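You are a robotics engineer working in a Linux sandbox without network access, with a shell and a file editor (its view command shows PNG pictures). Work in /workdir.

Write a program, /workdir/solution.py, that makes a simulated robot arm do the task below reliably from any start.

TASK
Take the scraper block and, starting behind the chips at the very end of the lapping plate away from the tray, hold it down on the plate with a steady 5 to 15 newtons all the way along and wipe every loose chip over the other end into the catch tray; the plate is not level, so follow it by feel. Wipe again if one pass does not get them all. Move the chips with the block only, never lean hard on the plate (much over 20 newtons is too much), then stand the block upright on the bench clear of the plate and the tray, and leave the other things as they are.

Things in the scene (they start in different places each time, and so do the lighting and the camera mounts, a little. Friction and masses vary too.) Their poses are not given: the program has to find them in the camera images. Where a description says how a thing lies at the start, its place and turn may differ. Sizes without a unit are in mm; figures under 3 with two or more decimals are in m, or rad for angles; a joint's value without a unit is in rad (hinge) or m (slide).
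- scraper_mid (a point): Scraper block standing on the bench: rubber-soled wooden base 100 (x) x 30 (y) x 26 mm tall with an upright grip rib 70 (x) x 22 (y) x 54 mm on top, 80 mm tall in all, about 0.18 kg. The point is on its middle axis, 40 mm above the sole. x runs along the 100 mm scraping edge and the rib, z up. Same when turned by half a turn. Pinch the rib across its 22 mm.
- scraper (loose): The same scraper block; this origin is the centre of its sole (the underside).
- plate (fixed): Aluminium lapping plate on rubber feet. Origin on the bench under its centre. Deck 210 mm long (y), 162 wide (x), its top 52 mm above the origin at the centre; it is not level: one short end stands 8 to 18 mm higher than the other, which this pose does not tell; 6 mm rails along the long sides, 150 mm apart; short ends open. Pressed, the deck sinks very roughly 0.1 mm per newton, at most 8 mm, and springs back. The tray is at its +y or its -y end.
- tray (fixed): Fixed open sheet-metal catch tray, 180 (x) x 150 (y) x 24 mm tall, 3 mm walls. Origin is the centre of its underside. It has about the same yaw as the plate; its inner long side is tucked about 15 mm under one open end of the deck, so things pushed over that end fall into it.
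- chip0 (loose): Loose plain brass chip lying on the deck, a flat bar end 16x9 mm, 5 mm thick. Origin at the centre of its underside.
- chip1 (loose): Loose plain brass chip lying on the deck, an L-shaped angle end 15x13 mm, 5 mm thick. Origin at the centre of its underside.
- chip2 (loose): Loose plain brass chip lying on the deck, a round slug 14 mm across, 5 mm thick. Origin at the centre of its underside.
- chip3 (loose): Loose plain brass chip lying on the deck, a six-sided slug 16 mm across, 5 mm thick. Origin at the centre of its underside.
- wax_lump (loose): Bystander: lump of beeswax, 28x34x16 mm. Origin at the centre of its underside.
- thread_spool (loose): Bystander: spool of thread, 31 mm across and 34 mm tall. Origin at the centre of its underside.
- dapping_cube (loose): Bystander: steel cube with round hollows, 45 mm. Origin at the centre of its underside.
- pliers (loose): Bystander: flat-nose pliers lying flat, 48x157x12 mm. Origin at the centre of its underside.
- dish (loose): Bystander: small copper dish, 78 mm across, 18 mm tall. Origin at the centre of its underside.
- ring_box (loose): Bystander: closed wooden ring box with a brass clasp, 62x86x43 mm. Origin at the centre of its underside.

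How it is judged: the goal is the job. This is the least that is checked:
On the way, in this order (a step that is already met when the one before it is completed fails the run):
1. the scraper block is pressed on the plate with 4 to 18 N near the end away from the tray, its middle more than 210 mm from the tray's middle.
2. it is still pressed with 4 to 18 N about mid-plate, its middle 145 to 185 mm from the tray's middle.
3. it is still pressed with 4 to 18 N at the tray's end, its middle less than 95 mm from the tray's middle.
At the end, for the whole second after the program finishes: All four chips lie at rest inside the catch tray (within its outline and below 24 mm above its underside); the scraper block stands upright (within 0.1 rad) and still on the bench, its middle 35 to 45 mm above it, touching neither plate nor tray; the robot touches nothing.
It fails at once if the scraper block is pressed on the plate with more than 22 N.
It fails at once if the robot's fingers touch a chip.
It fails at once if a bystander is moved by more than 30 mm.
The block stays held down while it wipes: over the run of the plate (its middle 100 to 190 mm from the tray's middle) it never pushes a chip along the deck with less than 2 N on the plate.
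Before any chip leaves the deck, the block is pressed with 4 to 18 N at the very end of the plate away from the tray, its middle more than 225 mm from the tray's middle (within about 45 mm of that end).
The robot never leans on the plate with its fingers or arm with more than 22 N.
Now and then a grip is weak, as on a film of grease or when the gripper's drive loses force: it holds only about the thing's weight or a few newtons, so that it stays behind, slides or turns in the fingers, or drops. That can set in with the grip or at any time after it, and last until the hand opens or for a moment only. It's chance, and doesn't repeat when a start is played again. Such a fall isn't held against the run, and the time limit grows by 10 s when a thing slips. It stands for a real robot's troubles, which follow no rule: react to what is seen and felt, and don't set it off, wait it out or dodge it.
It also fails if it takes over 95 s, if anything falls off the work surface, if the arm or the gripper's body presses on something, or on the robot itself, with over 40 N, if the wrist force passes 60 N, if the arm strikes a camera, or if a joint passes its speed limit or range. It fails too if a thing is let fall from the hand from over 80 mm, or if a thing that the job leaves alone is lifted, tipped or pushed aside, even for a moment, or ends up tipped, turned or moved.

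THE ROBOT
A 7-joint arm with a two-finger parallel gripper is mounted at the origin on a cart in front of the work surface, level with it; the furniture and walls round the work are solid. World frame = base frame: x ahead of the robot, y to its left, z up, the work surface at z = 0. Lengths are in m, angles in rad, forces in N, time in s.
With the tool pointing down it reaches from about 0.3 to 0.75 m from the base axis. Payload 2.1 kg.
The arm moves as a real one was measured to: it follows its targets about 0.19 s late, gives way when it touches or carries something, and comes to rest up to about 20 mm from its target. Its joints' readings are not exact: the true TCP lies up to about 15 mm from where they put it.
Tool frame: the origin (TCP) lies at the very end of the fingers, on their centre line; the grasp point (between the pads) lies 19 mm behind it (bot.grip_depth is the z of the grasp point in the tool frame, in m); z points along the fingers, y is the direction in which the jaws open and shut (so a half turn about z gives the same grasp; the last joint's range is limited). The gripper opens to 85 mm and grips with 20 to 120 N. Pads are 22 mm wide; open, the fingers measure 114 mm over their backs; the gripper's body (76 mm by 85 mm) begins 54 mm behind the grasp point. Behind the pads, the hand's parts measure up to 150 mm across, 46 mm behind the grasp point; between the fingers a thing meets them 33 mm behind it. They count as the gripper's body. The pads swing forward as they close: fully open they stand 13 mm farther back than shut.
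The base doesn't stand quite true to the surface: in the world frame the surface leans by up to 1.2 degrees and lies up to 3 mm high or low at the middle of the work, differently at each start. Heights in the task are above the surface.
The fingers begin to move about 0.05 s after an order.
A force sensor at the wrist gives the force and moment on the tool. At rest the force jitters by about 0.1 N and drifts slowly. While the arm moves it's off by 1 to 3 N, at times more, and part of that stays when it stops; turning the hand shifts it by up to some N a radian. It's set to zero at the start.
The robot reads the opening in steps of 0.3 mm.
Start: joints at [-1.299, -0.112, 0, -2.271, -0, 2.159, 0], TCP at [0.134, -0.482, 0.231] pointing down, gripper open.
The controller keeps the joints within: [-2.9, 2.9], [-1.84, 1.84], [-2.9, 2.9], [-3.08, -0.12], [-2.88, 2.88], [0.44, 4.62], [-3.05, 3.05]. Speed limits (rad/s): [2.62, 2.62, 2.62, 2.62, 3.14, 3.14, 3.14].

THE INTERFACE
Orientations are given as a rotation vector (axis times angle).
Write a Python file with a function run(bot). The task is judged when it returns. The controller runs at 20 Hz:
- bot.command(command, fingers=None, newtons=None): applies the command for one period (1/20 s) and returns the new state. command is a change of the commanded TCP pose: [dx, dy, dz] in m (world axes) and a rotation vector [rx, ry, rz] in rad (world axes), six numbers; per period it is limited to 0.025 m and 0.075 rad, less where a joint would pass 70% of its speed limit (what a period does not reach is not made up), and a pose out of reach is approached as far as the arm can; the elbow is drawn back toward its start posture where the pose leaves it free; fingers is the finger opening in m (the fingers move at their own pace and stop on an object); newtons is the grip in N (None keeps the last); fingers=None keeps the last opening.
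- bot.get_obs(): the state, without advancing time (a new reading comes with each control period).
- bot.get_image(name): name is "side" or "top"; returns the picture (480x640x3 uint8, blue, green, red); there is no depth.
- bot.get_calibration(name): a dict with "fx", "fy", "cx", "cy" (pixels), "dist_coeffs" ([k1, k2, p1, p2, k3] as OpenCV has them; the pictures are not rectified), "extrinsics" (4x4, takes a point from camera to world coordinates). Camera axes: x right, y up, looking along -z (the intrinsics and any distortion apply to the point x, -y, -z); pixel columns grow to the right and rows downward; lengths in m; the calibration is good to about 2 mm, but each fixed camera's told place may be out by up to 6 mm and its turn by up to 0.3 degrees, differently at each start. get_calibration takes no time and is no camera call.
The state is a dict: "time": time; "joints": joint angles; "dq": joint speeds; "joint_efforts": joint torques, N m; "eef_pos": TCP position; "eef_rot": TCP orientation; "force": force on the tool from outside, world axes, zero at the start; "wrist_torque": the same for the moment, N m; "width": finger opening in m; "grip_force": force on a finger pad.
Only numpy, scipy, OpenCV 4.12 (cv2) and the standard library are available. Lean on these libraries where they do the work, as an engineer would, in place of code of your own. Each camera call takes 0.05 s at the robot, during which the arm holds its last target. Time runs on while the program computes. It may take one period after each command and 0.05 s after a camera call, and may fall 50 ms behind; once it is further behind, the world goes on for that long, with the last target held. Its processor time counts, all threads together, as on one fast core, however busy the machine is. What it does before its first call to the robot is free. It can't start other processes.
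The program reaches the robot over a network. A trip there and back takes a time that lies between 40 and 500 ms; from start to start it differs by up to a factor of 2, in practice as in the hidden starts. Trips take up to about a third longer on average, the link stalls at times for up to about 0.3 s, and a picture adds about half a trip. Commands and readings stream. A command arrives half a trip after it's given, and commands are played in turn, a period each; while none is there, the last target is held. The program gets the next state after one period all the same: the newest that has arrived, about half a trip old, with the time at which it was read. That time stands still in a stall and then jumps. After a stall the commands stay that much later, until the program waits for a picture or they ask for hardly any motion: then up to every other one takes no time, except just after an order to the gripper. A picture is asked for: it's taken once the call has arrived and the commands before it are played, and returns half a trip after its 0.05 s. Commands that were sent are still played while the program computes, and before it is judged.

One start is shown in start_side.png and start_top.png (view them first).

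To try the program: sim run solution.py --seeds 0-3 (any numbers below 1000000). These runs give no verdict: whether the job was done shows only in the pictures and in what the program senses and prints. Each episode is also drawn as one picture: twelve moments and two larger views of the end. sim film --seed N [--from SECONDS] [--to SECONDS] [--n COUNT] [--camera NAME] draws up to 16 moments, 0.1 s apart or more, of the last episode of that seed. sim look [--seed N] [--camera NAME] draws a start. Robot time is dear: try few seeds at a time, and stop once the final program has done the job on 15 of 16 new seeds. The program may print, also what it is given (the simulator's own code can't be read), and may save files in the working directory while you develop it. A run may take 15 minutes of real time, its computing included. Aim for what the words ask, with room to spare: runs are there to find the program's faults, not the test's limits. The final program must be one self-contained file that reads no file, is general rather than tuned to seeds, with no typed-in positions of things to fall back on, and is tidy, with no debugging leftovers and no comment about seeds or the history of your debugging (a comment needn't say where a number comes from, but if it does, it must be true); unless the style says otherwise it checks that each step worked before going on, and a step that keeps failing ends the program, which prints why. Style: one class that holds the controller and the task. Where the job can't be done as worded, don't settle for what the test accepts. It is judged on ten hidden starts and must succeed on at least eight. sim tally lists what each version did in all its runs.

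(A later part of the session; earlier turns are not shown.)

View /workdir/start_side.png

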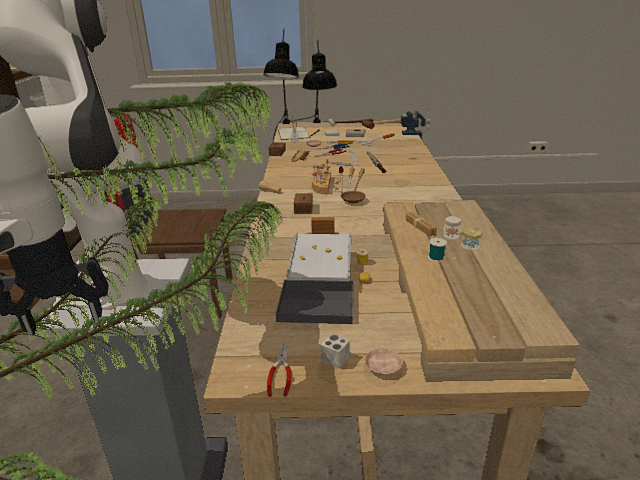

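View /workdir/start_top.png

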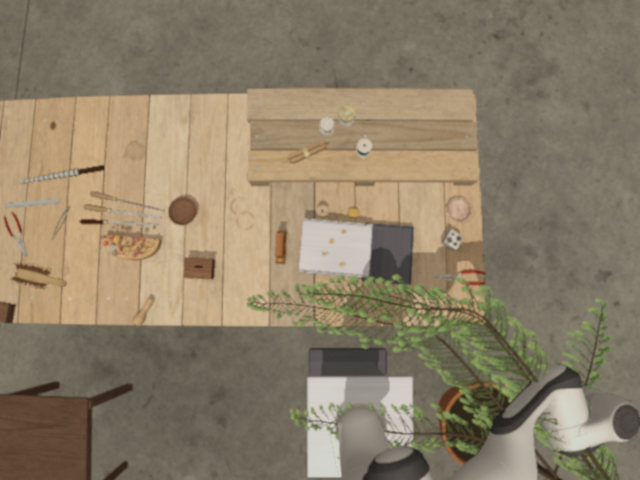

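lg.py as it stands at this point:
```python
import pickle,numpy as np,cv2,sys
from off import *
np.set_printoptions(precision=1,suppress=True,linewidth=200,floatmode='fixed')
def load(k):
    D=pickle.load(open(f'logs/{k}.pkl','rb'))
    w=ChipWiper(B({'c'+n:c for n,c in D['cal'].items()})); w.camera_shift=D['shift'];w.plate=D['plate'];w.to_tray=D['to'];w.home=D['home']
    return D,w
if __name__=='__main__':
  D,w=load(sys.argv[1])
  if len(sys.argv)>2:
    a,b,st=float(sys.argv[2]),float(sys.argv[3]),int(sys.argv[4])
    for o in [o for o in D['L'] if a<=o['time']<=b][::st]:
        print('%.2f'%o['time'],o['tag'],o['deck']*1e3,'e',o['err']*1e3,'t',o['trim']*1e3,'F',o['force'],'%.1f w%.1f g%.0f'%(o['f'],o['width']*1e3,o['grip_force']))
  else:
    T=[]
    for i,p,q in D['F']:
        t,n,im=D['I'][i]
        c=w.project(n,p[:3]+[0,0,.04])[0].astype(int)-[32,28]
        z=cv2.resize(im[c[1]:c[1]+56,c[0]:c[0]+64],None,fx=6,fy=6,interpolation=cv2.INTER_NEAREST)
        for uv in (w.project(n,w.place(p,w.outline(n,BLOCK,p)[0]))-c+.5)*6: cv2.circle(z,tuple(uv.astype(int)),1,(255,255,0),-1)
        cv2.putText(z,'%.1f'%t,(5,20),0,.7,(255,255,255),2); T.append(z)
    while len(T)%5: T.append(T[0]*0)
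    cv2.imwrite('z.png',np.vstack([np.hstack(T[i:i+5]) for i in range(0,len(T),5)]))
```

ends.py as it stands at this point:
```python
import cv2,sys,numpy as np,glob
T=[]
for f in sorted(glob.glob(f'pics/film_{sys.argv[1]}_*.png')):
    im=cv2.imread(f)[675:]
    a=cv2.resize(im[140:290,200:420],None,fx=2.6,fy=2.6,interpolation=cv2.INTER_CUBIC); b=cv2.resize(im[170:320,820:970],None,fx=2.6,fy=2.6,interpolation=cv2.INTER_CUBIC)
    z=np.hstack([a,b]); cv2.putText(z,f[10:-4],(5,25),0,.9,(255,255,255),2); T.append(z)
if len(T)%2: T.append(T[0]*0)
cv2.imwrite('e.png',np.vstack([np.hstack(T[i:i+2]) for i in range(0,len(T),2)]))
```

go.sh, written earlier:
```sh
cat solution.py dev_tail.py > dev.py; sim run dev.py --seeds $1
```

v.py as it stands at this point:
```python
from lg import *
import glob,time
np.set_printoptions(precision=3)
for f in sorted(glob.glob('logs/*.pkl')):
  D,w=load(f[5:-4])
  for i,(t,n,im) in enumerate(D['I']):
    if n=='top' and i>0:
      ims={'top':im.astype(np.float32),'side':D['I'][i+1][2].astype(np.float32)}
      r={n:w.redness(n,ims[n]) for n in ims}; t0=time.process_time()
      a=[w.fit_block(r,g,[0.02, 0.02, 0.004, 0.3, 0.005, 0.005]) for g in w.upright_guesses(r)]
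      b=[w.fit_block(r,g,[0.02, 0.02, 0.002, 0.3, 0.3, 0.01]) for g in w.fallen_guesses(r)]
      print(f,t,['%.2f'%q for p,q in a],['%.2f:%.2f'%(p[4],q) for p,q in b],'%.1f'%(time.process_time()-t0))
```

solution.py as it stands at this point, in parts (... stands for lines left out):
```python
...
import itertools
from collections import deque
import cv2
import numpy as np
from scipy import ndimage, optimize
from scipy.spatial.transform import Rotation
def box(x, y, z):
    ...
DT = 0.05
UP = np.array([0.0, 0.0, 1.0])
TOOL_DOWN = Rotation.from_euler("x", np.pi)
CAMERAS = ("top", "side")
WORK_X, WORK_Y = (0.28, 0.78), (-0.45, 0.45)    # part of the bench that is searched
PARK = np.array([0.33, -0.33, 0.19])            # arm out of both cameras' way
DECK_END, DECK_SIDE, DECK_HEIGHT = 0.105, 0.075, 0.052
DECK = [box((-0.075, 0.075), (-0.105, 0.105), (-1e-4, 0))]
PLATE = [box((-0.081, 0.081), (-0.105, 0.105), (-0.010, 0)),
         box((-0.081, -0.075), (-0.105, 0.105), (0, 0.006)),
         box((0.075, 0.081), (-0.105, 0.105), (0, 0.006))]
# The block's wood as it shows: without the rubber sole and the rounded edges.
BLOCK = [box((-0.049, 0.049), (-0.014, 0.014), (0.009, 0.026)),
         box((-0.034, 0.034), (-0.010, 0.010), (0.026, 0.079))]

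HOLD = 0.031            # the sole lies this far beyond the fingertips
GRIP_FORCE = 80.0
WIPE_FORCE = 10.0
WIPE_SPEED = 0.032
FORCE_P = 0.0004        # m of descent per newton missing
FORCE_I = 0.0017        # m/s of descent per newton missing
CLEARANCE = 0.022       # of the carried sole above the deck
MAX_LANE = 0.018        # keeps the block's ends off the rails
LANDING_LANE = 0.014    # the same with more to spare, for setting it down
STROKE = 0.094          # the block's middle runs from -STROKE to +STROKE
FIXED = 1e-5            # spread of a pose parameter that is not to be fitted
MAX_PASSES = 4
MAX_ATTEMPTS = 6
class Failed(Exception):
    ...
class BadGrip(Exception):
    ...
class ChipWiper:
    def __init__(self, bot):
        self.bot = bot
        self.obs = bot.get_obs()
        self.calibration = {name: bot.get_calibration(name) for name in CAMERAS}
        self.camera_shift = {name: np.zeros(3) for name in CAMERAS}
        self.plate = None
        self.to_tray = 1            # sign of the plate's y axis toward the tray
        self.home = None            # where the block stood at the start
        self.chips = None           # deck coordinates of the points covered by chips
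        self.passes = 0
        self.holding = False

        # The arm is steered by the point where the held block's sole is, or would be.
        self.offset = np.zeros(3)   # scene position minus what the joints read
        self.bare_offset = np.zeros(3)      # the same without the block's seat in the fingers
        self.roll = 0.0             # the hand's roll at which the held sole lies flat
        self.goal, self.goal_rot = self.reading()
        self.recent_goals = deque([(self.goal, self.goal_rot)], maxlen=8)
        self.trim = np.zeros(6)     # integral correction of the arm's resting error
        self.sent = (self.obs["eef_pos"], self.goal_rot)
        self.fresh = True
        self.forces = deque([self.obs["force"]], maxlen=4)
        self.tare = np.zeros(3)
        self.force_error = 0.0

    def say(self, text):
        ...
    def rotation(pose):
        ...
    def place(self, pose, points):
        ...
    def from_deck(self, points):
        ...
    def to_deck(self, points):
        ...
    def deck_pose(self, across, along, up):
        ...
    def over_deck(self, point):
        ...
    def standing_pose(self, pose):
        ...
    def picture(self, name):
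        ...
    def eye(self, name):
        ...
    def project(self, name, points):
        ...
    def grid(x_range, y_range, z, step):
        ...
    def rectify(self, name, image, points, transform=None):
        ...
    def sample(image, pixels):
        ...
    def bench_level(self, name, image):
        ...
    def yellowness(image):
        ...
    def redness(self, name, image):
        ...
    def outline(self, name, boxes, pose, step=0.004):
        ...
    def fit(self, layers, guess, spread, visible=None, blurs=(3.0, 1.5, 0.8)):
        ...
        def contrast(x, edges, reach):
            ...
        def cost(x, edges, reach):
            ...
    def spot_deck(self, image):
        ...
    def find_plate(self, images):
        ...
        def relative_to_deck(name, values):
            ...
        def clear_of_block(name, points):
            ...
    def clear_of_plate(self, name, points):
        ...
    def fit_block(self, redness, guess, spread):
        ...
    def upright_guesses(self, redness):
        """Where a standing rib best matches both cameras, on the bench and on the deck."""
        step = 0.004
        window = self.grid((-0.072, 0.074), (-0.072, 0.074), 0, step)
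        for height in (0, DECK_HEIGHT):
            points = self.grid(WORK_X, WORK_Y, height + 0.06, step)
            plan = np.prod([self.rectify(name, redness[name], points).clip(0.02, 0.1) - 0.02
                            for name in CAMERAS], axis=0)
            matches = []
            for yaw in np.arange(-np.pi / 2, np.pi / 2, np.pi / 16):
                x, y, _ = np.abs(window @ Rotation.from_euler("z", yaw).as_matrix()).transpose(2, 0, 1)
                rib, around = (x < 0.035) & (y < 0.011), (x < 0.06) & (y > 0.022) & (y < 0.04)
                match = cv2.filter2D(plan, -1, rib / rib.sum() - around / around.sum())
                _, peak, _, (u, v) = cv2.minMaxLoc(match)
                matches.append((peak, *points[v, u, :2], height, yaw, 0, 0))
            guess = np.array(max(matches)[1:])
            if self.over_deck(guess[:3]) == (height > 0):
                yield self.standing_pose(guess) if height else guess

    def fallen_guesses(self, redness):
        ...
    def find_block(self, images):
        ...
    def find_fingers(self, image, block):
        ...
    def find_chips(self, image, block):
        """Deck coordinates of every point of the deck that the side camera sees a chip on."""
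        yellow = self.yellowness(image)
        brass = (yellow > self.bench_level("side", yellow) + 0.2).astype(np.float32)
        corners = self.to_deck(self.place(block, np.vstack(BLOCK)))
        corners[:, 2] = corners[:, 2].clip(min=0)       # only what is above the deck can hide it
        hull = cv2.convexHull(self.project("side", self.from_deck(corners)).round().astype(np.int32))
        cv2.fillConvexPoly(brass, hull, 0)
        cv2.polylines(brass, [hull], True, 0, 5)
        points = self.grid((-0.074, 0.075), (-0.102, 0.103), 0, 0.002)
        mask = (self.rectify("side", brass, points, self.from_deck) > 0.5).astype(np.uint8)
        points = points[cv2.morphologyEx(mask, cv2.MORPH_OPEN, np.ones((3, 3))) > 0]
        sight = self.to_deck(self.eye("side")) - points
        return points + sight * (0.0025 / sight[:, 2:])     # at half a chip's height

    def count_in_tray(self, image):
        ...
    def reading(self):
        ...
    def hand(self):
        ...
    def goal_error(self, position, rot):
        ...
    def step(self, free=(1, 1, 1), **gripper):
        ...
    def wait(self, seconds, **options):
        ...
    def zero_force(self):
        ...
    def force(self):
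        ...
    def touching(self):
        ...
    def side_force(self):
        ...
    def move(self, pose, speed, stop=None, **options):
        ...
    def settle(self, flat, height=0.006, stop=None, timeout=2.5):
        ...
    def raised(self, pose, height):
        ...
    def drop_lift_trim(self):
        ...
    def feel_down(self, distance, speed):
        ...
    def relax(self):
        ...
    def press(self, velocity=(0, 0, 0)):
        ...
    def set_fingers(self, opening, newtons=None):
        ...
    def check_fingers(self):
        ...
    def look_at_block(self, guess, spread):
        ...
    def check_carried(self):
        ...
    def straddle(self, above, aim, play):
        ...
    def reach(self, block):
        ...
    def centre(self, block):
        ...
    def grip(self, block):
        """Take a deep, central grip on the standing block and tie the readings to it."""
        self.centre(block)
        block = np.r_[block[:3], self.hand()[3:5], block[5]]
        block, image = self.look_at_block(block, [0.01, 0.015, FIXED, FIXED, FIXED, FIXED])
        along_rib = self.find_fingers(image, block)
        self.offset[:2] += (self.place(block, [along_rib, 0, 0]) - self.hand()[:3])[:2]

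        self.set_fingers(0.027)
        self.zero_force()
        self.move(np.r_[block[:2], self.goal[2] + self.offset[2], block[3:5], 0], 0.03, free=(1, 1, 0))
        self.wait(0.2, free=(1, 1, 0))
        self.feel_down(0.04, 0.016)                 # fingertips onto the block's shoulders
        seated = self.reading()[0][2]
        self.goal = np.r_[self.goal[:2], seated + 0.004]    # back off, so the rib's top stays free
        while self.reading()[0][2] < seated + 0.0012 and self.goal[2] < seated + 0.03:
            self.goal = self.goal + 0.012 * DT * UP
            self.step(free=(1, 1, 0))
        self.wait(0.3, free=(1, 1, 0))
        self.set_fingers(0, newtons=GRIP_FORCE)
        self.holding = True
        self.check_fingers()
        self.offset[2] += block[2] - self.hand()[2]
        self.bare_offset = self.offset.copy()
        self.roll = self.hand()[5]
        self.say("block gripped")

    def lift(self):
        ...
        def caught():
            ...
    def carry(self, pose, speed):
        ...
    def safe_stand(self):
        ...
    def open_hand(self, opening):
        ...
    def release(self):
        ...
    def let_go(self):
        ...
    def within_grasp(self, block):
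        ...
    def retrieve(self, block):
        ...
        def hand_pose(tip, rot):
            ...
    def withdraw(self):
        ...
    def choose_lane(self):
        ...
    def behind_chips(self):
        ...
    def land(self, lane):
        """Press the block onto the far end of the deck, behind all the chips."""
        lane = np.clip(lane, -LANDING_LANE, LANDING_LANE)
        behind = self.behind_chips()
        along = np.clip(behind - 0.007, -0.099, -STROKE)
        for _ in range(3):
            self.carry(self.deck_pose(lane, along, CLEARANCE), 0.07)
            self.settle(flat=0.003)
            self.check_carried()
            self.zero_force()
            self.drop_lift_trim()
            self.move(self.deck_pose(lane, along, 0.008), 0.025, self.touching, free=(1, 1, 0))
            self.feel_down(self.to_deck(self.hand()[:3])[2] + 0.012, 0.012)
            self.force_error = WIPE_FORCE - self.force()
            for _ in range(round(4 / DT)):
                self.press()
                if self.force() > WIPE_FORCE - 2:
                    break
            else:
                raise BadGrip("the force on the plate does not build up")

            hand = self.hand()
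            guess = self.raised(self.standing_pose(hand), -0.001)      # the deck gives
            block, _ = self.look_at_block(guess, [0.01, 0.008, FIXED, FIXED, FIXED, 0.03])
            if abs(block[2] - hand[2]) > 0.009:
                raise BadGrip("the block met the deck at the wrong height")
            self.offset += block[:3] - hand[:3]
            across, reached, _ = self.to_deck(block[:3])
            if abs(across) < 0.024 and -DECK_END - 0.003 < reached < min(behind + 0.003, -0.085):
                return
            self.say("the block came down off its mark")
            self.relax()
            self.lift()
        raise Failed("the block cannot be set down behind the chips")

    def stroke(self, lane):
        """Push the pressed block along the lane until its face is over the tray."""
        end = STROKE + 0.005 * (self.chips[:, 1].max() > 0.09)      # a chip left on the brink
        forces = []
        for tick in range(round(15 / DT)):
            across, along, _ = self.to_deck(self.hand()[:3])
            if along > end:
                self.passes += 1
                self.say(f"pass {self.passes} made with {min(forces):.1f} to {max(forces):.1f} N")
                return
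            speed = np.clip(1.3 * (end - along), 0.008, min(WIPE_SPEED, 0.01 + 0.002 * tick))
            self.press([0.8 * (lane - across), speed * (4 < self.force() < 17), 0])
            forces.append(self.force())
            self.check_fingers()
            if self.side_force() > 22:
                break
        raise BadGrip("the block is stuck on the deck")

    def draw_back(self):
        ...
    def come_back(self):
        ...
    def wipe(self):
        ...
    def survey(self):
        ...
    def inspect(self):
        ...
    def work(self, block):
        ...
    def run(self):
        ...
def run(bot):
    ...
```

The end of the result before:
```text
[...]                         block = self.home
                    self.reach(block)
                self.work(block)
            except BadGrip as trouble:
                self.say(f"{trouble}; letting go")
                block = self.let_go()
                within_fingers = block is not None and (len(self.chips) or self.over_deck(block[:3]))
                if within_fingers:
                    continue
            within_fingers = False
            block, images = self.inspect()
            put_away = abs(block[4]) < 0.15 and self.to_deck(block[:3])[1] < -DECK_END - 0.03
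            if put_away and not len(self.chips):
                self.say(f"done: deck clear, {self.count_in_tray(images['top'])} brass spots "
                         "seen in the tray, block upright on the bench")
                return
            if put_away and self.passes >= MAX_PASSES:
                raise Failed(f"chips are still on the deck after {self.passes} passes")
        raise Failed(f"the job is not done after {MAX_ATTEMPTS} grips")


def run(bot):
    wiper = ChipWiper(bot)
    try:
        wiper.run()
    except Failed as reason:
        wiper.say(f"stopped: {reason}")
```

```bash
cd /workdir; python3 - <<'E'
s=open('solution.py').read()
def rep(a,b):
    global s
    assert s.count(a)==1,a
    s=s.replace(a,b)
rep('''        self.holding = True
        self.check_fingers()
''','''        self.holding = True
''')
rep('''        self.roll = self.hand()[5]
''','''        self.roll = self.hand()[5]
        self.check_fingers()
''')
rep("(-0.102, 0.103), 0, 0.002)","(-0.102, 0.115), 0, 0.002)    # and the brink")
rep('''        self.offset = np.zeros(3)   # scene position minus what the joints read
        self.bare_offset = np.zeros(3)      # the same without the block's seat in the fingers
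        self.roll = 0.0             # the hand's roll at which the held sole lies flat
''','''        self.offset = np.zeros(3)       # scene position minus what the joints read
        self.bare_offset = np.zeros(3)  # the same without the block's seat in the fingers
        self.roll = 0.0                 # the hand's roll at which the held sole lies flat
''')
rep("np.zeros(6)     # integral","np.zeros(6)         # integral")
rep("        self.fresh = True\n","        self.fresh = True               # False while the link stalls\n")
rep('''                x, y, _ = np.abs(window @ Rotation.from_euler("z", yaw).as_matrix()).transpose(2, 0, 1)
''','''                turned = window @ Rotation.from_euler("z", yaw).as_matrix()
                x, y = np.abs(turned[..., 0]), np.abs(turned[..., 1])
''')
rep('''        self.move(np.r_[block[:2], self.goal[2] + self.offset[2], block[3:5], 0], 0.03, free=(1, 1, 0))
''','''        middle = np.r_[block[:2], self.goal[2] + self.offset[2], block[3:5], 0]
        self.move(middle, 0.03, free=(1, 1, 0))
''')
open('solution.py','w').write(s)
E
cat > v.py <<'E'
from lg import *
import glob
for f in sorted(glob.glob('logs/*.pkl')):
  D,w=load(f[5:-4]); out=[]
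  for i,p,q in D['F']:
    t,n,im=D['I'][i]; a=w.to_deck(p[:3])
    if (w.to_tray==1 and a[1]>.07 and a[2]>.01) or i==len(D['I'])-1 or (w.to_tray==-1 and a[1]<-.08 and a[2]>.01 and t>25):
        c=w.find_chips(im.astype(np.float32),p); out.append((round(t),len(c),round(c[:,1].max(),3) if len(c) else ''))
  print(f,w.to_tray,out)
E
OMP_NUM_THREADS=1 python3 v.py | sed 's/np.float64//g'; awk 'length>100' solution.py; sim run solution.py --seeds 100-103
```

```text
logs/325908.pkl 1 [(25, 42, (0.03)), (39, 0, ''), (48, 0, '')]
logs/330991.pkl 1 [(34, 31, (0.042)), (49, 0, ''), (58, 0, '')]
logs/337440.pkl 1 [(33, 0, ''), (42, 0, '')]
logs/341040.pkl -1 [(29, 36, (0.018)), (30, 42, (0.018)), (44, 0, ''), (45, 0, ''), (52, 0, '')]
logs/346510.pkl 1 [(26, 0, ''), (35, 0, '')]
logs/347268.pkl -1 [(29, 40, (0.004)), (31, 47, (0.004)), (46, 0, ''), (47, 0, ''), (54, 0, '')]
logs/355362.pkl -1 [(47, 146, (0.002)), (49, 137, (0.002)), (63, 36, (-0.01)), (65, 33, (-0.01)), (79, 0, ''), (80, 0, ''), (88, 0, '')]
logs/366873.pkl -1 [(33, 138, (0.068)), (48, 23, (0.008)), (50, 23, (0.008)), (64, 0, ''), (65, 0, ''), (72, 0, '')]
logs/370709.pkl 1 [(66, 0, ''), (75, 0, '')]
logs/380394.pkl 1 [(25, 40, (0.02)), (42, 0, ''), (51, 0, '')]
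logs/385604.pkl -1 [(28, 56, (0.01)), (29, 49, (0.01)), (44, 0, ''), (46, 0, ''), (53, 0, '')]
        yaw = (np.radians(angle) - self.home[3] + np.pi / 4) % (np.pi / 2) - np.pi / 4 + self.home[3]
        hull = cv2.convexHull(self.project("side", self.from_deck(corners)).round().astype(np.int32))
            raise BadGrip(f"the block has slid {-slip[2] * 1000:.0f} mm and turned {slip[5]:.2f} rad")
                within_fingers = block is not None and (len(self.chips) or self.over_deck(block[:3]))
seed 100: ran (55.55 s, 1.32 s of it while the program computed)
  peaks (forces smoothed over 0.04 s; joint_speed as a share of its limit): {'wrist_N': 11.25, 'joint_speed': 0.36}
  printed:
     10.6 s  block gripped
     24.8 s  pass 1 made with 8.1 to 12.6 N
     40.8 s  pass 2 made with 8.2 to 12.4 N
     50.0 s  block put back
     54.1 s  done: deck clear, 4 brass spots seen in the tray, block upright on the bench
seed 101: ran (56.18 s, 1.14 s of it while the program computed)
  peaks (forces smoothed over 0.04 s; joint_speed as a share of its limit): {'wrist_N': 11.34, 'joint_speed': 0.34}
  printed:
     11.4 s  block gripped
     25.4 s  pass 1 made with 5.1 to 12.6 N
     41.2 s  pass 2 made with 7.5 to 12.5 N
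     50.9 s  block put back
     54.7 s  done: deck clear, 4 brass spots seen in the tray, block upright on the bench
seed 102: ran (39.13 s, 1.33 s of it while the program computed)
  peaks (forces smoothed over 0.04 s; joint_speed as a share of its limit): {'wrist_N': 11.16, 'joint_speed': 0.31}
  printed:
     10.9 s  block gripped
     25.1 s  pass 1 made with 6.7 to 12.8 N
     34.0 s  block put back
     37.6 s  done: deck clear, 3 brass spots seen in the tray, block upright on the bench
seed 103: ran (39.99 s, 1.13 s of it while the program computed)
  peaks (forces smoothed over 0.04 s; joint_speed as a share of its limit): {'wrist_N': 11.3, 'joint_speed': 0.37}
  printed:
     11.1 s  block gripped
     25.4 s  pass 1 made with 8.3 to 11.0 N
     34.5 s  block put back
     38.4 s  done: deck clear, 4 brass spots seen in the tray, block upright on the bench
seed 100 drawn, picture: /workdir/pics/film_31_100.png
seed 101 drawn, picture: /workdir/pics/film_31_101.png
seed 102 drawn, picture: /workdir/pics/film_31_102.png
seed 103 drawn, picture: /workdir/pics/film_31_103.png
4 run
```

```bash
cd /workdir; python3 ends.py 31; cat > v.py <<'E'
from lg import *
import glob,itertools
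for f in sorted(glob.glob('logs/*.pkl')):
  if '330991' in f or '341040' in f: continue
  D,w=load(f[5:-4])
  for tag,g in itertools.groupby(D['L'],lambda o:o['tag']):
    if tag=='stroke/press':
      g=list(g); F=np.array([o['f'] for o in g]); A=np.array([o['deck'] for o in g])*1e3
      print(f[5:-4],w.to_tray,'min %.1f@%d'%(F.min(),A[F.argmin(),1]),' '.join('%.0f'%x for x in F[::4]))
E
python3 v.py; python3 lg.py 325908 35.5 38.2 1 | cut -c1-175
```

View /workdir/e.png

```text
325908 1 min 8.2@-95 8 9 9 9 9 9 10 9 10 10 10 11 11 11 10 10 10 10 10 10 10 9 10 9 10 9 9 10 10 10 10 9 10 10 10 10 9
325908 1 min 6.1@-89 8 9 9 7 7 8 9 9 8 9 9 10 11 11 10 10 10 9 11 10 9 10 9 9 9 10 10 10 10 10 10 9 10 10 10 10 10
337440 1 min 8.1@-98 8 8 8 9 9 10 10 9 9 10 10 10 10 10 11 10 11 10 11 9 11 10 10 10 10 9 10 10 10 10 10 10 10 10 10 10 10 10
346510 1 min 6.7@93 8 8 9 9 9 8 10 10 11 11 12 13 12 12 12 11 11 10 10 10 10 10 10 10 10 10 10 10 10 10 10 10 10 10 9 7
347268 -1 min 8.2@-91 8 9 9 9 9 8 10 11 12 11 11 11 11 11 10 10 10 10 10 10 10 10 10 10 10 10 10 10 10 10 10 10 10 11 10 10 10 10
347268 -1 min 8.1@-92 8 8 9 8 8 9 11 13 11 11 11 10 10 11 10 10 10 10 10 10 11 11 10 11 10 11 10 10 10 10 10 10 10 10 10 10 10 10
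355362 -1 min 7.8@92 8 8 9 9 9 8 9 8 9 10 9 9 10 10 11 12 12 12 11 11 11 10 10 11 10 11 10 11 10 11 10 9 9 8 8 8
355362 -1 min 7.7@87 8 8 9 9 9 9 9 9 9 9 10 11 11 12 12 11 11 11 11 10 11 11 11 10 10 11 10 9 9 9 9 9 8 8 8 9 9
366873 -1 min 8.1@-89 8 8 9 9 9 9 9 9 9 10 11 12 12 12 12 11 11 11 11 10 10 10 10 10 11
366873 -1 min 8.1@-89 8 8 9 9 9 10 11 13 11 12 11 11 10 10 10 10 10 9 10 10 10 10 10 10 10 10 9 10 10 10 9 9 9 9 9 9
366873 -1 min 8.1@-91 8 8 9 10 8 9 10 11 12 12 11 11 11 10 11 10 11 10 11 10 10 10 10 10 10 10 10 10 10 10 10 9 10 9 9 10 9
370709 1 min 8.2@-92 8 9 9 8 9 9 10 9 10 10 10 10 10 10 10 11 10 11 10 10 10 10 10 10 10 9 9 10 10 10 10 10 9 10 11 10 10 10
380394 1 min 8.2@-93 8 9 8 9 9 9 9 10 10 10 10 10 9 10 10 11 10 11 10 10 10 10 10 10 10 9 10 10 10 9 10 9 10 9 10 9 10
380394 1 min 7.3@-92 8 8 8 8 8 9 8 8 9 10 10 10 10 10 11 10 10 10 10 10 9 9 9 10 10 10 9 10 10 10 9 9 10 10 10
385604 -1 min 6.8@-100 8 8 9 9 7 7 7 8 8 9 9 9 10 10 10 9 9 10 10 10 10 10 11 11 10 11 11 11 12 11 10 11 11 10 10 9 10 10
385604 -1 min 8.1@-90 8 8 9 9 10 9 10 9 9 9 9 9 9 9 10 10 9 10 10 11 11 11 10 10 11 11 10 10 10 10 10 10 10 10 10 10 10 10
35.53 stroke/press [19.9 32.8 -1.1] e [ -0.9  22.2 -12.0 -10.5  12.7  -6.7] t [ 3.5  1.4  0.0 12.4 10.5 -3.5] F [-1.6 -6.1  8.1] 9.6 w21.1 g80
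35.58 stroke/press [19.9 34.1 -1.1] e [ -0.8  22.6 -12.0 -10.4  12.7  -6.7] t [ 3.5  1.4  0.0 12.4 10.5 -3.5] F [-1.8 -6.0  7.9] 9.3 w21.1 g80
35.63 stroke/press [19.9 35.9 -1.1] e [ -0.9  22.4 -12.2 -10.3  12.6  -6.6] t [ 3.5  1.4  0.0 12.4 10.6 -3.5] F [-2.4 -6.1  9.0] 9.8 w21.1 g80
35.67 stroke/press [19.8 37.1 -1.2] e [ -0.9  22.8 -12.0 -10.2  12.5  -6.6] t [ 3.5  1.4  0.0 12.4 10.6 -3.5] F [-1.7 -5.9  8.7] 10.2 w21.1 g80
35.73 stroke/press [19.8 38.7 -1.2] e [ -0.9  22.8 -11.8 -10.2  12.4  -6.6] t [ 3.5  1.4  0.0 12.4 10.7 -3.5] F [-2.1 -5.6  9.1] 10.2 w21.1 g80
35.77 stroke/press [19.8 40.2 -1.2] e [ -1.0  22.9 -11.7 -10.2  12.4  -6.6] t [ 3.5  1.4  0.0 12.4 10.7 -3.5] F [-1.7 -6.6  9.1] 10.4 w21.1 g80
35.83 stroke/press [19.7 41.8 -1.2] e [ -1.0  22.9 -11.6 -10.2  12.3  -6.6] t [ 3.5  1.4  0.0 12.4 10.7 -3.5] F [-1.7 -6.4  9.3] 10.5 w21.1 g80
35.88 stroke/press [19.7 43.4 -1.2] e [ -1.0  22.9 -11.6 -10.2  12.3  -6.6] t [ 3.5  1.4  0.0 12.4 10.8 -3.5] F [-1.6 -6.4  8.7] 10.3 w21.1 g80
35.93 stroke/press [19.6 45.4 -1.2] e [ -1.1  22.6 -11.6 -10.3  12.2  -6.6] t [ 3.5  1.4  0.0 12.4 10.8 -3.5] F [-1.9 -6.0  8.5] 9.9 w21.1 g80
35.98 stroke/press [19.6 47.0 -1.2] e [ -1.1  22.5 -11.8 -10.4  12.2  -6.6] t [ 3.5  1.4  0.0 12.4 10.8 -3.5] F [-1.3 -6.3  8.2] 9.6 w21.1 g80
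36.03 stroke/press [19.5 48.8 -1.2] e [ -1.1  22.4 -11.9 -10.5  12.2  -6.7] t [ 3.5  1.4  0.0 12.4 10.8 -3.5] F [-1.5 -6.6  8.3] 9.5 w21.1 g80
36.08 stroke/press [19.4 50.2 -1.2] e [ -1.1  22.6 -12.0 -10.5  12.2  -6.7] t [ 3.5  1.4  0.0 12.4 10.8 -3.5] F [-2.0 -6.6  8.4] 9.6 w21.1 g80
36.12 stroke/press [19.4 51.8 -1.2] e [ -1.1  22.6 -11.9 -10.5  12.1  -6.8] t [ 3.5  1.4  0.0 12.4 10.8 -3.5] F [-1.7 -6.9  8.2] 9.6 w21.1 g80
36.17 stroke/press [19.4 53.3 -1.2] e [ -1.1  22.6 -12.0 -10.5  12.0  -6.7] t [ 3.5  1.4  0.0 12.4 10.9 -3.5] F [-2.2 -6.7  8.6] 9.7 w21.1 g80
36.23 stroke/press [19.3 54.9 -1.3] e [ -1.1  22.6 -11.9 -10.4  11.9  -6.8] t [ 3.5  1.4  0.0 12.4 10.9 -3.5] F [-1.9 -6.8  8.9] 10.1 w21.1 g80
36.27 stroke/press [19.3 56.4 -1.3] e [ -1.1  22.7 -11.8 -10.3  11.9  -6.8] t [ 3.5  1.4  0.0 12.4 10.9 -3.5] F [-1.3 -5.9  8.3] 9.9 w21.1 g80
36.33 stroke/press [19.2 58.0 -1.3] e [ -1.1  22.7 -11.8 -10.3  11.8  -6.8] t [ 3.5  1.4  0.0 12.4 10.9 -3.5] F [-1.5 -5.9  8.6] 9.7 w21.1 g80
36.38 stroke/press [19.1 59.8 -1.3] e [ -1.1  22.6 -11.9 -10.3  11.7  -6.7] t [ 3.5  1.4  0.0 12.4 10.9 -3.5] F [-1.3 -5.9  8.1] 9.7 w21.1 g80
36.43 stroke/press [19.1 61.4 -1.3] e [ -1.1  22.6 -12.0 -10.3  11.7  -6.7] t [ 3.5  1.4  0.0 12.4 10.9 -3.5] F [-1.5 -6.0  8.1] 9.4 w21.1 g80
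36.48 stroke/press [19.1 62.7 -1.3] e [ -1.1  22.9 -12.1 -10.4  11.6  -6.7] t [ 3.5  1.4  0.0 12.4 10.9 -3.5] F [-1.8 -6.6  8.5] 9.6 w21.1 g80
36.53 stroke/press [19.0 64.6 -1.3] e [ -1.1  22.6 -12.0 -10.4  11.5  -6.7] t [ 3.5  1.4  0.0 12.4 10.9 -3.5] F [-1.4 -6.0  8.6] 9.8 w21.1 g80
36.58 stroke/press [19.0 65.9 -1.3] e [ -1.1  22.8 -11.9 -10.3  11.5  -6.7] t [ 3.5  1.4  0.0 12.4 10.9 -3.5] F [-1.8 -6.1  8.3] 9.7 w21.1 g80
36.62 stroke/press [18.9 67.5 -1.4] e [ -1.1  22.8 -12.0 -10.3  11.5  -6.8] t [ 3.5  1.4  0.0 12.4 10.9 -3.5] F [-1.5 -6.7  8.2] 9.5 w21.1 g80
36.68 stroke/press [18.9 69.4 -1.3] e [ -1.1  22.6 -12.1 -10.3  11.4  -6.8] t [ 3.5  1.4  0.0 12.4 10.9 -3.5] F [-1.9 -6.9  8.4] 9.6 w21.1 g80
36.73 stroke/press [18.8 70.7 -1.4] e [ -1.0  22.8 -12.1 -10.3  11.3  -6.8] t [ 3.5  1.4  0.0 12.4 10.9 -3.5] F [-1.5 -6.2  8.6] 9.8 w21.1 g80
36.77 stroke/press [18.8 72.3 -1.4] e [ -1.1  22.7 -12.0 -10.4  11.2  -6.7] t [ 3.5  1.4  0.0 12.4 10.9 -3.5] F [-1.6 -6.7  8.4] 9.8 w21.1 g80
36.83 stroke/press [18.8 73.9 -1.4] e [ -1.1  22.6 -12.0 -10.3  11.2  -6.8] t [ 3.5  1.4  0.0 12.4 10.9 -3.5] F [-1.5 -7.7  8.4] 9.7 w21.1 g80
36.88 stroke/press [18.7 75.8 -1.5] e [ -1.2  22.0 -12.1 -10.3  11.1  -6.8] t [ 3.5  1.4  0.0 12.4 10.9 -3.5] F [-2.4 -6.1  8.2] 9.6 w21.1 g80
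36.92 stroke/press [18.7 77.1 -1.4] e [ -1.2  21.9 -12.2 -10.3  11.0  -6.8] t [ 3.5  1.4  0.0 12.4 10.9 -3.5] F [-1.6 -6.8  8.3] 9.6 w21.1 g80
36.98 stroke/press [18.7 78.7 -1.4] e [ -1.4  21.4 -12.3 -10.4  11.0  -6.9] t [ 3.5  1.4  0.0 12.4 10.9 -3.5] F [-2.0 -5.5  8.0] 9.4 w21.1 g80
37.02 stroke/press [18.6 80.2 -1.4] e [ -1.5  20.9 -12.4 -10.5  11.0  -6.8] t [ 3.5  1.4  0.0 12.4 10.9 -3.5] F [-1.8 -6.6  8.0] 9.3 w21.1 g80
37.08 stroke/press [18.6 81.6 -1.5] e [ -1.7  20.4 -12.5 -10.4  11.0  -7.0] t [ 3.5  1.4  0.0 12.4 10.9 -3.5] F [-1.9 -6.2  8.4] 9.5 w21.1 g80
37.12 stroke/press [18.5 82.9 -1.5] e [ -1.8  19.9 -12.4 -10.4  10.8  -7.0] t [ 3.5  1.4  0.0 12.4 10.9 -3.5] F [-1.6 -6.4  8.4] 9.7 w21.1 g80
37.17 stroke/press [18.6 84.1 -1.5] e [ -2.0  19.5 -12.4 -10.5  10.8  -7.0] t [ 3.5  1.4  0.0 12.4 10.9 -3.5] F [-1.8 -6.3  9.3] 10.1 w21.1 g80
37.23 stroke/press [18.5 85.4 -1.5] e [ -2.1  18.8 -12.2 -10.5  10.7  -7.0] t [ 3.5  1.4  0.0 12.4 10.9 -3.5] F [-1.9 -6.3  8.9] 10.4 w21.1 g80
37.27 stroke/press [18.6 86.2 -1.5] e [ -2.2  18.6 -12.1 -10.5  10.6  -7.0] t [ 3.5  1.4  0.0 12.4 10.9 -3.5] F [-2.2 -5.8  8.6] 10.0 w21.1 g80
37.33 stroke/press [18.5 87.1 -1.5] e [ -2.3  18.2 -12.3 -10.6  10.5  -7.0] t [ 3.5  1.4  0.0 12.4 10.9 -3.5] F [-1.7 -5.9  8.8] 10.0 w21.1 g80
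37.38 stroke/press [18.5 88.0 -1.5] e [ -2.5  17.9 -12.3 -10.7  10.5  -6.9] t [ 3.5  1.4  0.0 12.4 10.9 -3.5] F [-1.5 -6.2  8.9] 10.2 w21.1 g80
37.42 stroke/press [18.5 88.8 -1.6] e [ -2.6  17.4 -12.2 -10.8  10.6  -7.0] t [ 3.5  1.4  0.0 12.4 10.9 -3.5] F [-1.6 -5.9  8.9] 10.2 w21.1 g80
37.48 stroke/press [18.5 89.6 -1.6] e [ -2.7  17.1 -12.2 -10.9  10.7  -7.0] t [ 3.5  1.4  0.0 12.4 10.9 -3.5] F [-1.6 -5.4  8.6] 10.1 w21.1 g80
37.52 stroke/press [18.5 90.2 -1.6] e [ -2.8  16.9 -12.2 -11.0  10.7  -7.1] t [ 3.5  1.4  0.0 12.4 10.9 -3.5] F [-2.1 -6.3  8.5] 9.9 w21.1 g80
37.58 stroke/press [18.5 90.8 -1.6] e [ -2.8  16.7 -12.3 -11.1  10.7  -7.0] t [ 3.5  1.4  0.0 12.4 10.9 -3.5] F [-1.7 -6.3  8.8] 10.0 w21.1 g80
37.62 stroke/press [18.5 91.3 -1.6] e [ -2.9  16.6 -12.3 -11.1  10.7  -7.0] t [ 3.5  1.4  0.0 12.4 10.9 -3.5] F [-1.5 -5.7  8.7] 10.1 w21.1 g80
37.67 stroke/press [18.5 91.7 -1.6] e [ -2.9  16.6 -12.2 -11.2  10.7  -7.1] t [ 3.5  1.4  0.0 12.4 10.9 -3.5] F [-1.8 -6.0  8.3] 9.8 w21.1 g80
37.73 stroke/press [18.5 92.3 -1.6] e [ -3.0  16.4 -12.4 -11.3  10.7  -7.1] t [ 3.5  1.4  0.0 12.4 10.9 -3.5] F [-1.8 -6.5  8.6] 9.7 w21.1 g80
37.77 stroke/press [18.5 92.6 -1.6] e [ -3.0  16.5 -12.4 -11.3  10.6  -7.1] t [ 3.5  1.4  0.0 12.4 10.9 -3.5] F [-2.0 -6.3  8.8] 10.0 w21.1 g80
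37.83 stroke/press [18.5 93.0 -1.6] e [ -3.0  16.5 -12.3 -11.3  10.6  -7.2] t [ 3.5  1.4  0.0 12.4 10.9 -3.5] F [-1.9 -5.9  8.2] 9.8 w21.1 g80
37.88 stroke/press [18.4 93.4 -1.6] e [ -3.0  16.5 -12.4 -11.4  10.6  -7.3] t [ 3.5  1.4  0.0 12.4 10.9 -3.5] F [-1.7 -6.1  8.4] 9.6 w21.1 g80
37.92 stroke/press [18.4 93.8 -1.6] e [ -3.0  16.5 -12.5 -11.4  10.7  -7.2] t [ 3.5  1.4  0.0 12.4 10.9 -3.5] F [-1.8 -6.1  8.8] 9.9 w21.1 g80
37.98 stroke/press [18.4 94.3 -1.6] e [ -3.0  16.4 -12.4 -11.5  10.6  -7.3] t [ 3.5  1.4  0.0 12.4 10.9 -3.5] F [-2.0 -6.2  8.9] 10.1 w21.1 g80
38.03 relax/wait [18.4 94.7 -1.6] e [ -0.1  -0.4  -0.0 -11.6  10.7  -7.3] t [ 3.5  1.4  0.0 12.4 10.9 -3.5] F [-2.1 -6.2  9.0] 10.2 w21.1 g80
38.08 relax/wait [18.4 95.1 -1.6] e [ -0.2  -0.8  -0.0 -11.6  10.7  -7.4] t [ 3.5  1.4  0.0 12.4 10.9 -3.5] F [-1.8 -6.0  8.8] 10.2 w21.1 g80
38.12 relax/wait [18.5 95.4 -1.5] e [ -0.4  -1.0  -0.2 -11.6  10.8  -7.3] t [ 3.5  1.4  0.0 12.4 10.9 -3.5] F [-1.9 -5.1  7.3] 9.3 w21.1 g80
38.17 relax/wait [18.8 95.1 -1.0] e [ -0.6  -0.6  -0.7 -11.2   9.6  -6.8] t [ 3.5  1.4  0.0 12.4 10.9 -3.5] F [-2.2 -1.3  3.9] 6.9 w21.1 g79
```

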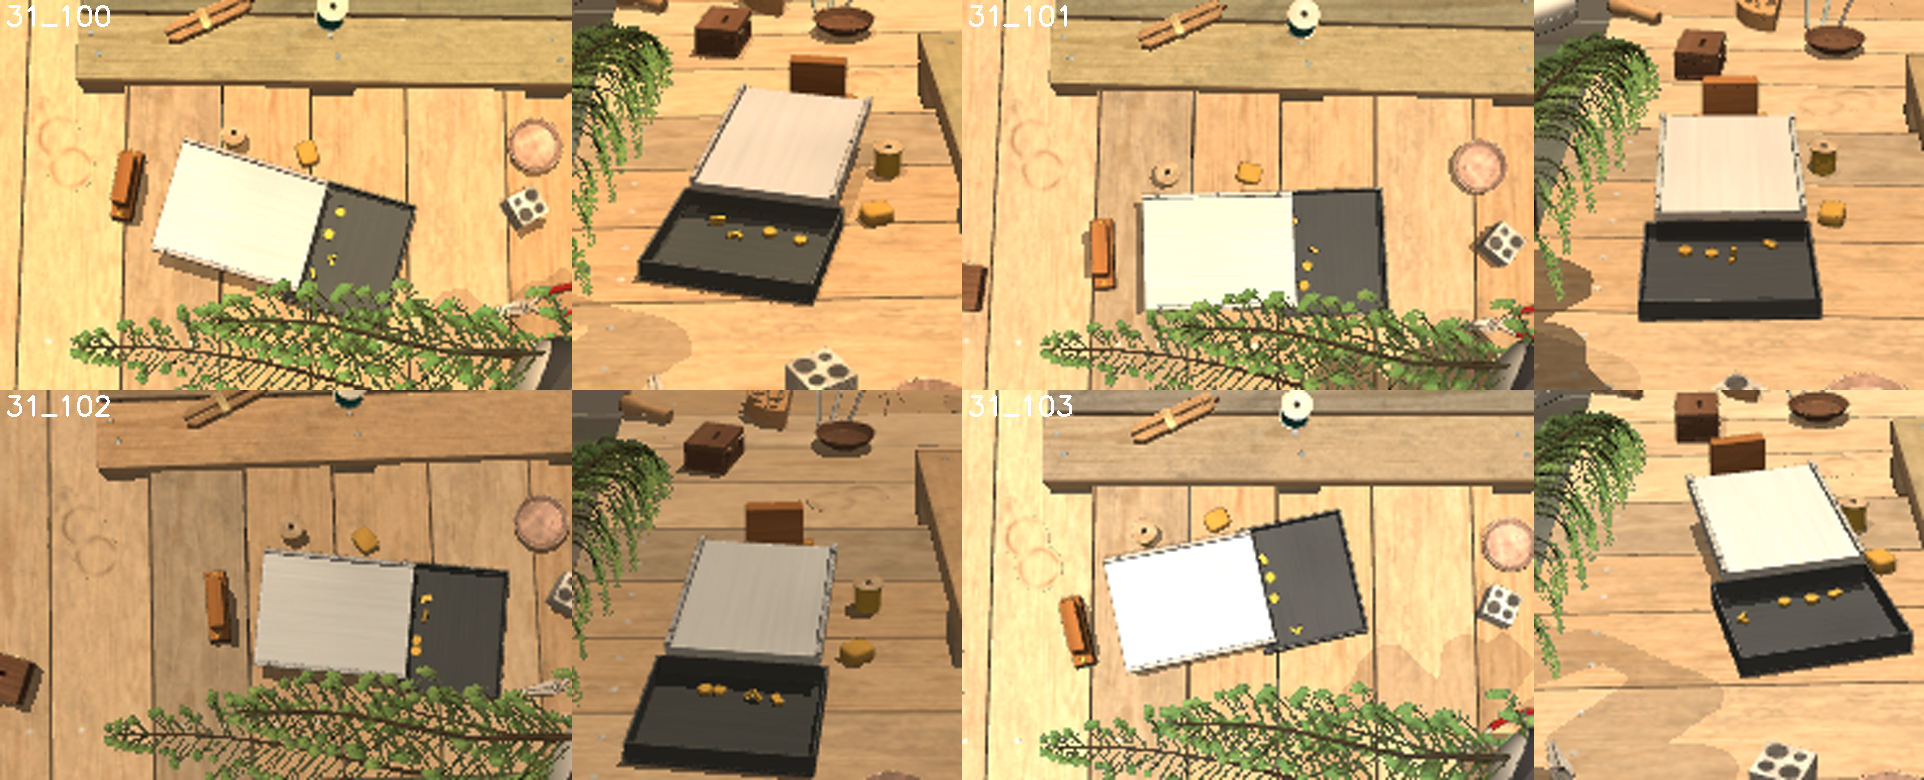

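```bash
cd /workdir; python3 - <<'E'
s=open('solution.py').read()
def rep(a,b):
    global s
    assert s.count(a)==1,a
    s=s.replace(a,b)
rep("WIPE_FORCE = 10.0","WIPE_FORCE = 10.3")
rep("FORCE_P = 0.0004 ","FORCE_P = 0.0005 ")
rep("FORCE_I = 0.0017 ","FORCE_I = 0.0021 ")
rep("WIPE_FORCE - 2:","WIPE_FORCE - 0.7:")
rep("range(round(4 / DT))","range(round(5 / DT))")
rep("0.01 + 0.002 * tick","0.01 + 0.001 * tick")
rep('''        yaw = (np.radians(angle) - self.home[3] + np.pi / 4) % (np.pi / 2) - np.pi / 4 + self.home[3]
''','''        yaw = self.home[3] + np.radians((angle - np.degrees(self.home[3]) + 45) % 90 - 45)
''')
rep('''        hull = cv2.convexHull(self.project("side", self.from_deck(corners)).round().astype(np.int32))
''','''        pixels = self.project("side", self.from_deck(corners))
        hull = cv2.convexHull(pixels.round().astype(np.int32))
''')
rep('''f"the block has slid {-slip[2] * 1000:.0f} mm and turned {slip[5]:.2f} rad"''','''f"the block slid {-slip[2] * 1000:.0f} mm and turned {slip[5]:.2f} rad"''')
rep('''                within_fingers = block is not None and (len(self.chips) or self.over_deck(block[:3]))
                if within_fingers:
                    continue
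''','''                if block is not None and (len(self.chips) or self.over_deck(block[:3])):
                    within_fingers = True
                    continue
''')
open('solution.py','w').write(s)
E
sed -i 's/^VERB=True/VERB=False/' dev_tail.py; mkdir -p old; mv logs/* old/; sh go.sh 101,11 | grep -v drawn; python3 v.py
```

```text
seed 101: ran (57.67 s, 1.39 s of it while the program computed)
  peaks (forces smoothed over 0.04 s; joint_speed as a share of its limit): {'wrist_N': 11.96, 'joint_speed': 0.34}
  printed:
     11.4 s  block gripped
     26.5 s  pass 1 made with 6.0 to 13.4 N
     42.9 s  pass 2 made with 8.2 to 13.3 N
     52.3 s  block put back
     56.1 s  done: deck clear, 4 brass spots seen in the tray, block upright on the bench
    offset [-10.   0.  -1.] minq 0.53
    log 310974 tray -1 [ 0.512  0.098  0.052  0.051  0.037 -0.022]
seed 11: ran (51.84 s, 1.02 s of it while the program computed)
  peaks (forces smoothed over 0.04 s; joint_speed as a share of its limit): {'wrist_N': 11.61, 'joint_speed': 0.36}
  printed:
      9.5 s  block gripped
     23.7 s  pass 1 made with 7.1 to 11.7 N
     39.1 s  pass 2 made with 7.1 to 11.7 N
     47.5 s  block put back
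     50.3 s  done: deck clear, 4 brass spots seen in the tray, block upright on the bench
    offset [-15.   5.  -1.] minq 0.64
    log 325908 tray 1 [ 0.517  0.103  0.052 -0.28   0.044  0.004]
2 run
310974 -1 min 6.0@89 10 10 10 10 10 9 10 10 9 10 10 10 10 11 13 13 12 11 12 11 11 10 10 10 10 10 11 11 10 11 10 10 9 9 9 7 9 9 8
310974 -1 min 8.2@88 10 10 10 10 10 10 10 10 10 10 10 12 13 12 12 12 10 11 11 10 11 10 11 10 10 11 10 10 10 10 10 9 9 9 8 9 9
325908 1 min 7.1@-88 10 10 10 11 11 7 9 9 10 10 10 10 11 12 10 11 10 10 10 10 10 10 10 10 10 10 10 10 10 10 10 9 10 10 10 10 10 10
325908 1 min 7.1@-90 10 10 10 9 7 8 9 10 9 10 10 11 10 12 11 10 11 10 10 10 11 10 10 10 10 10 10 10 10 10 10 10 10 10 10 10 10 11
```

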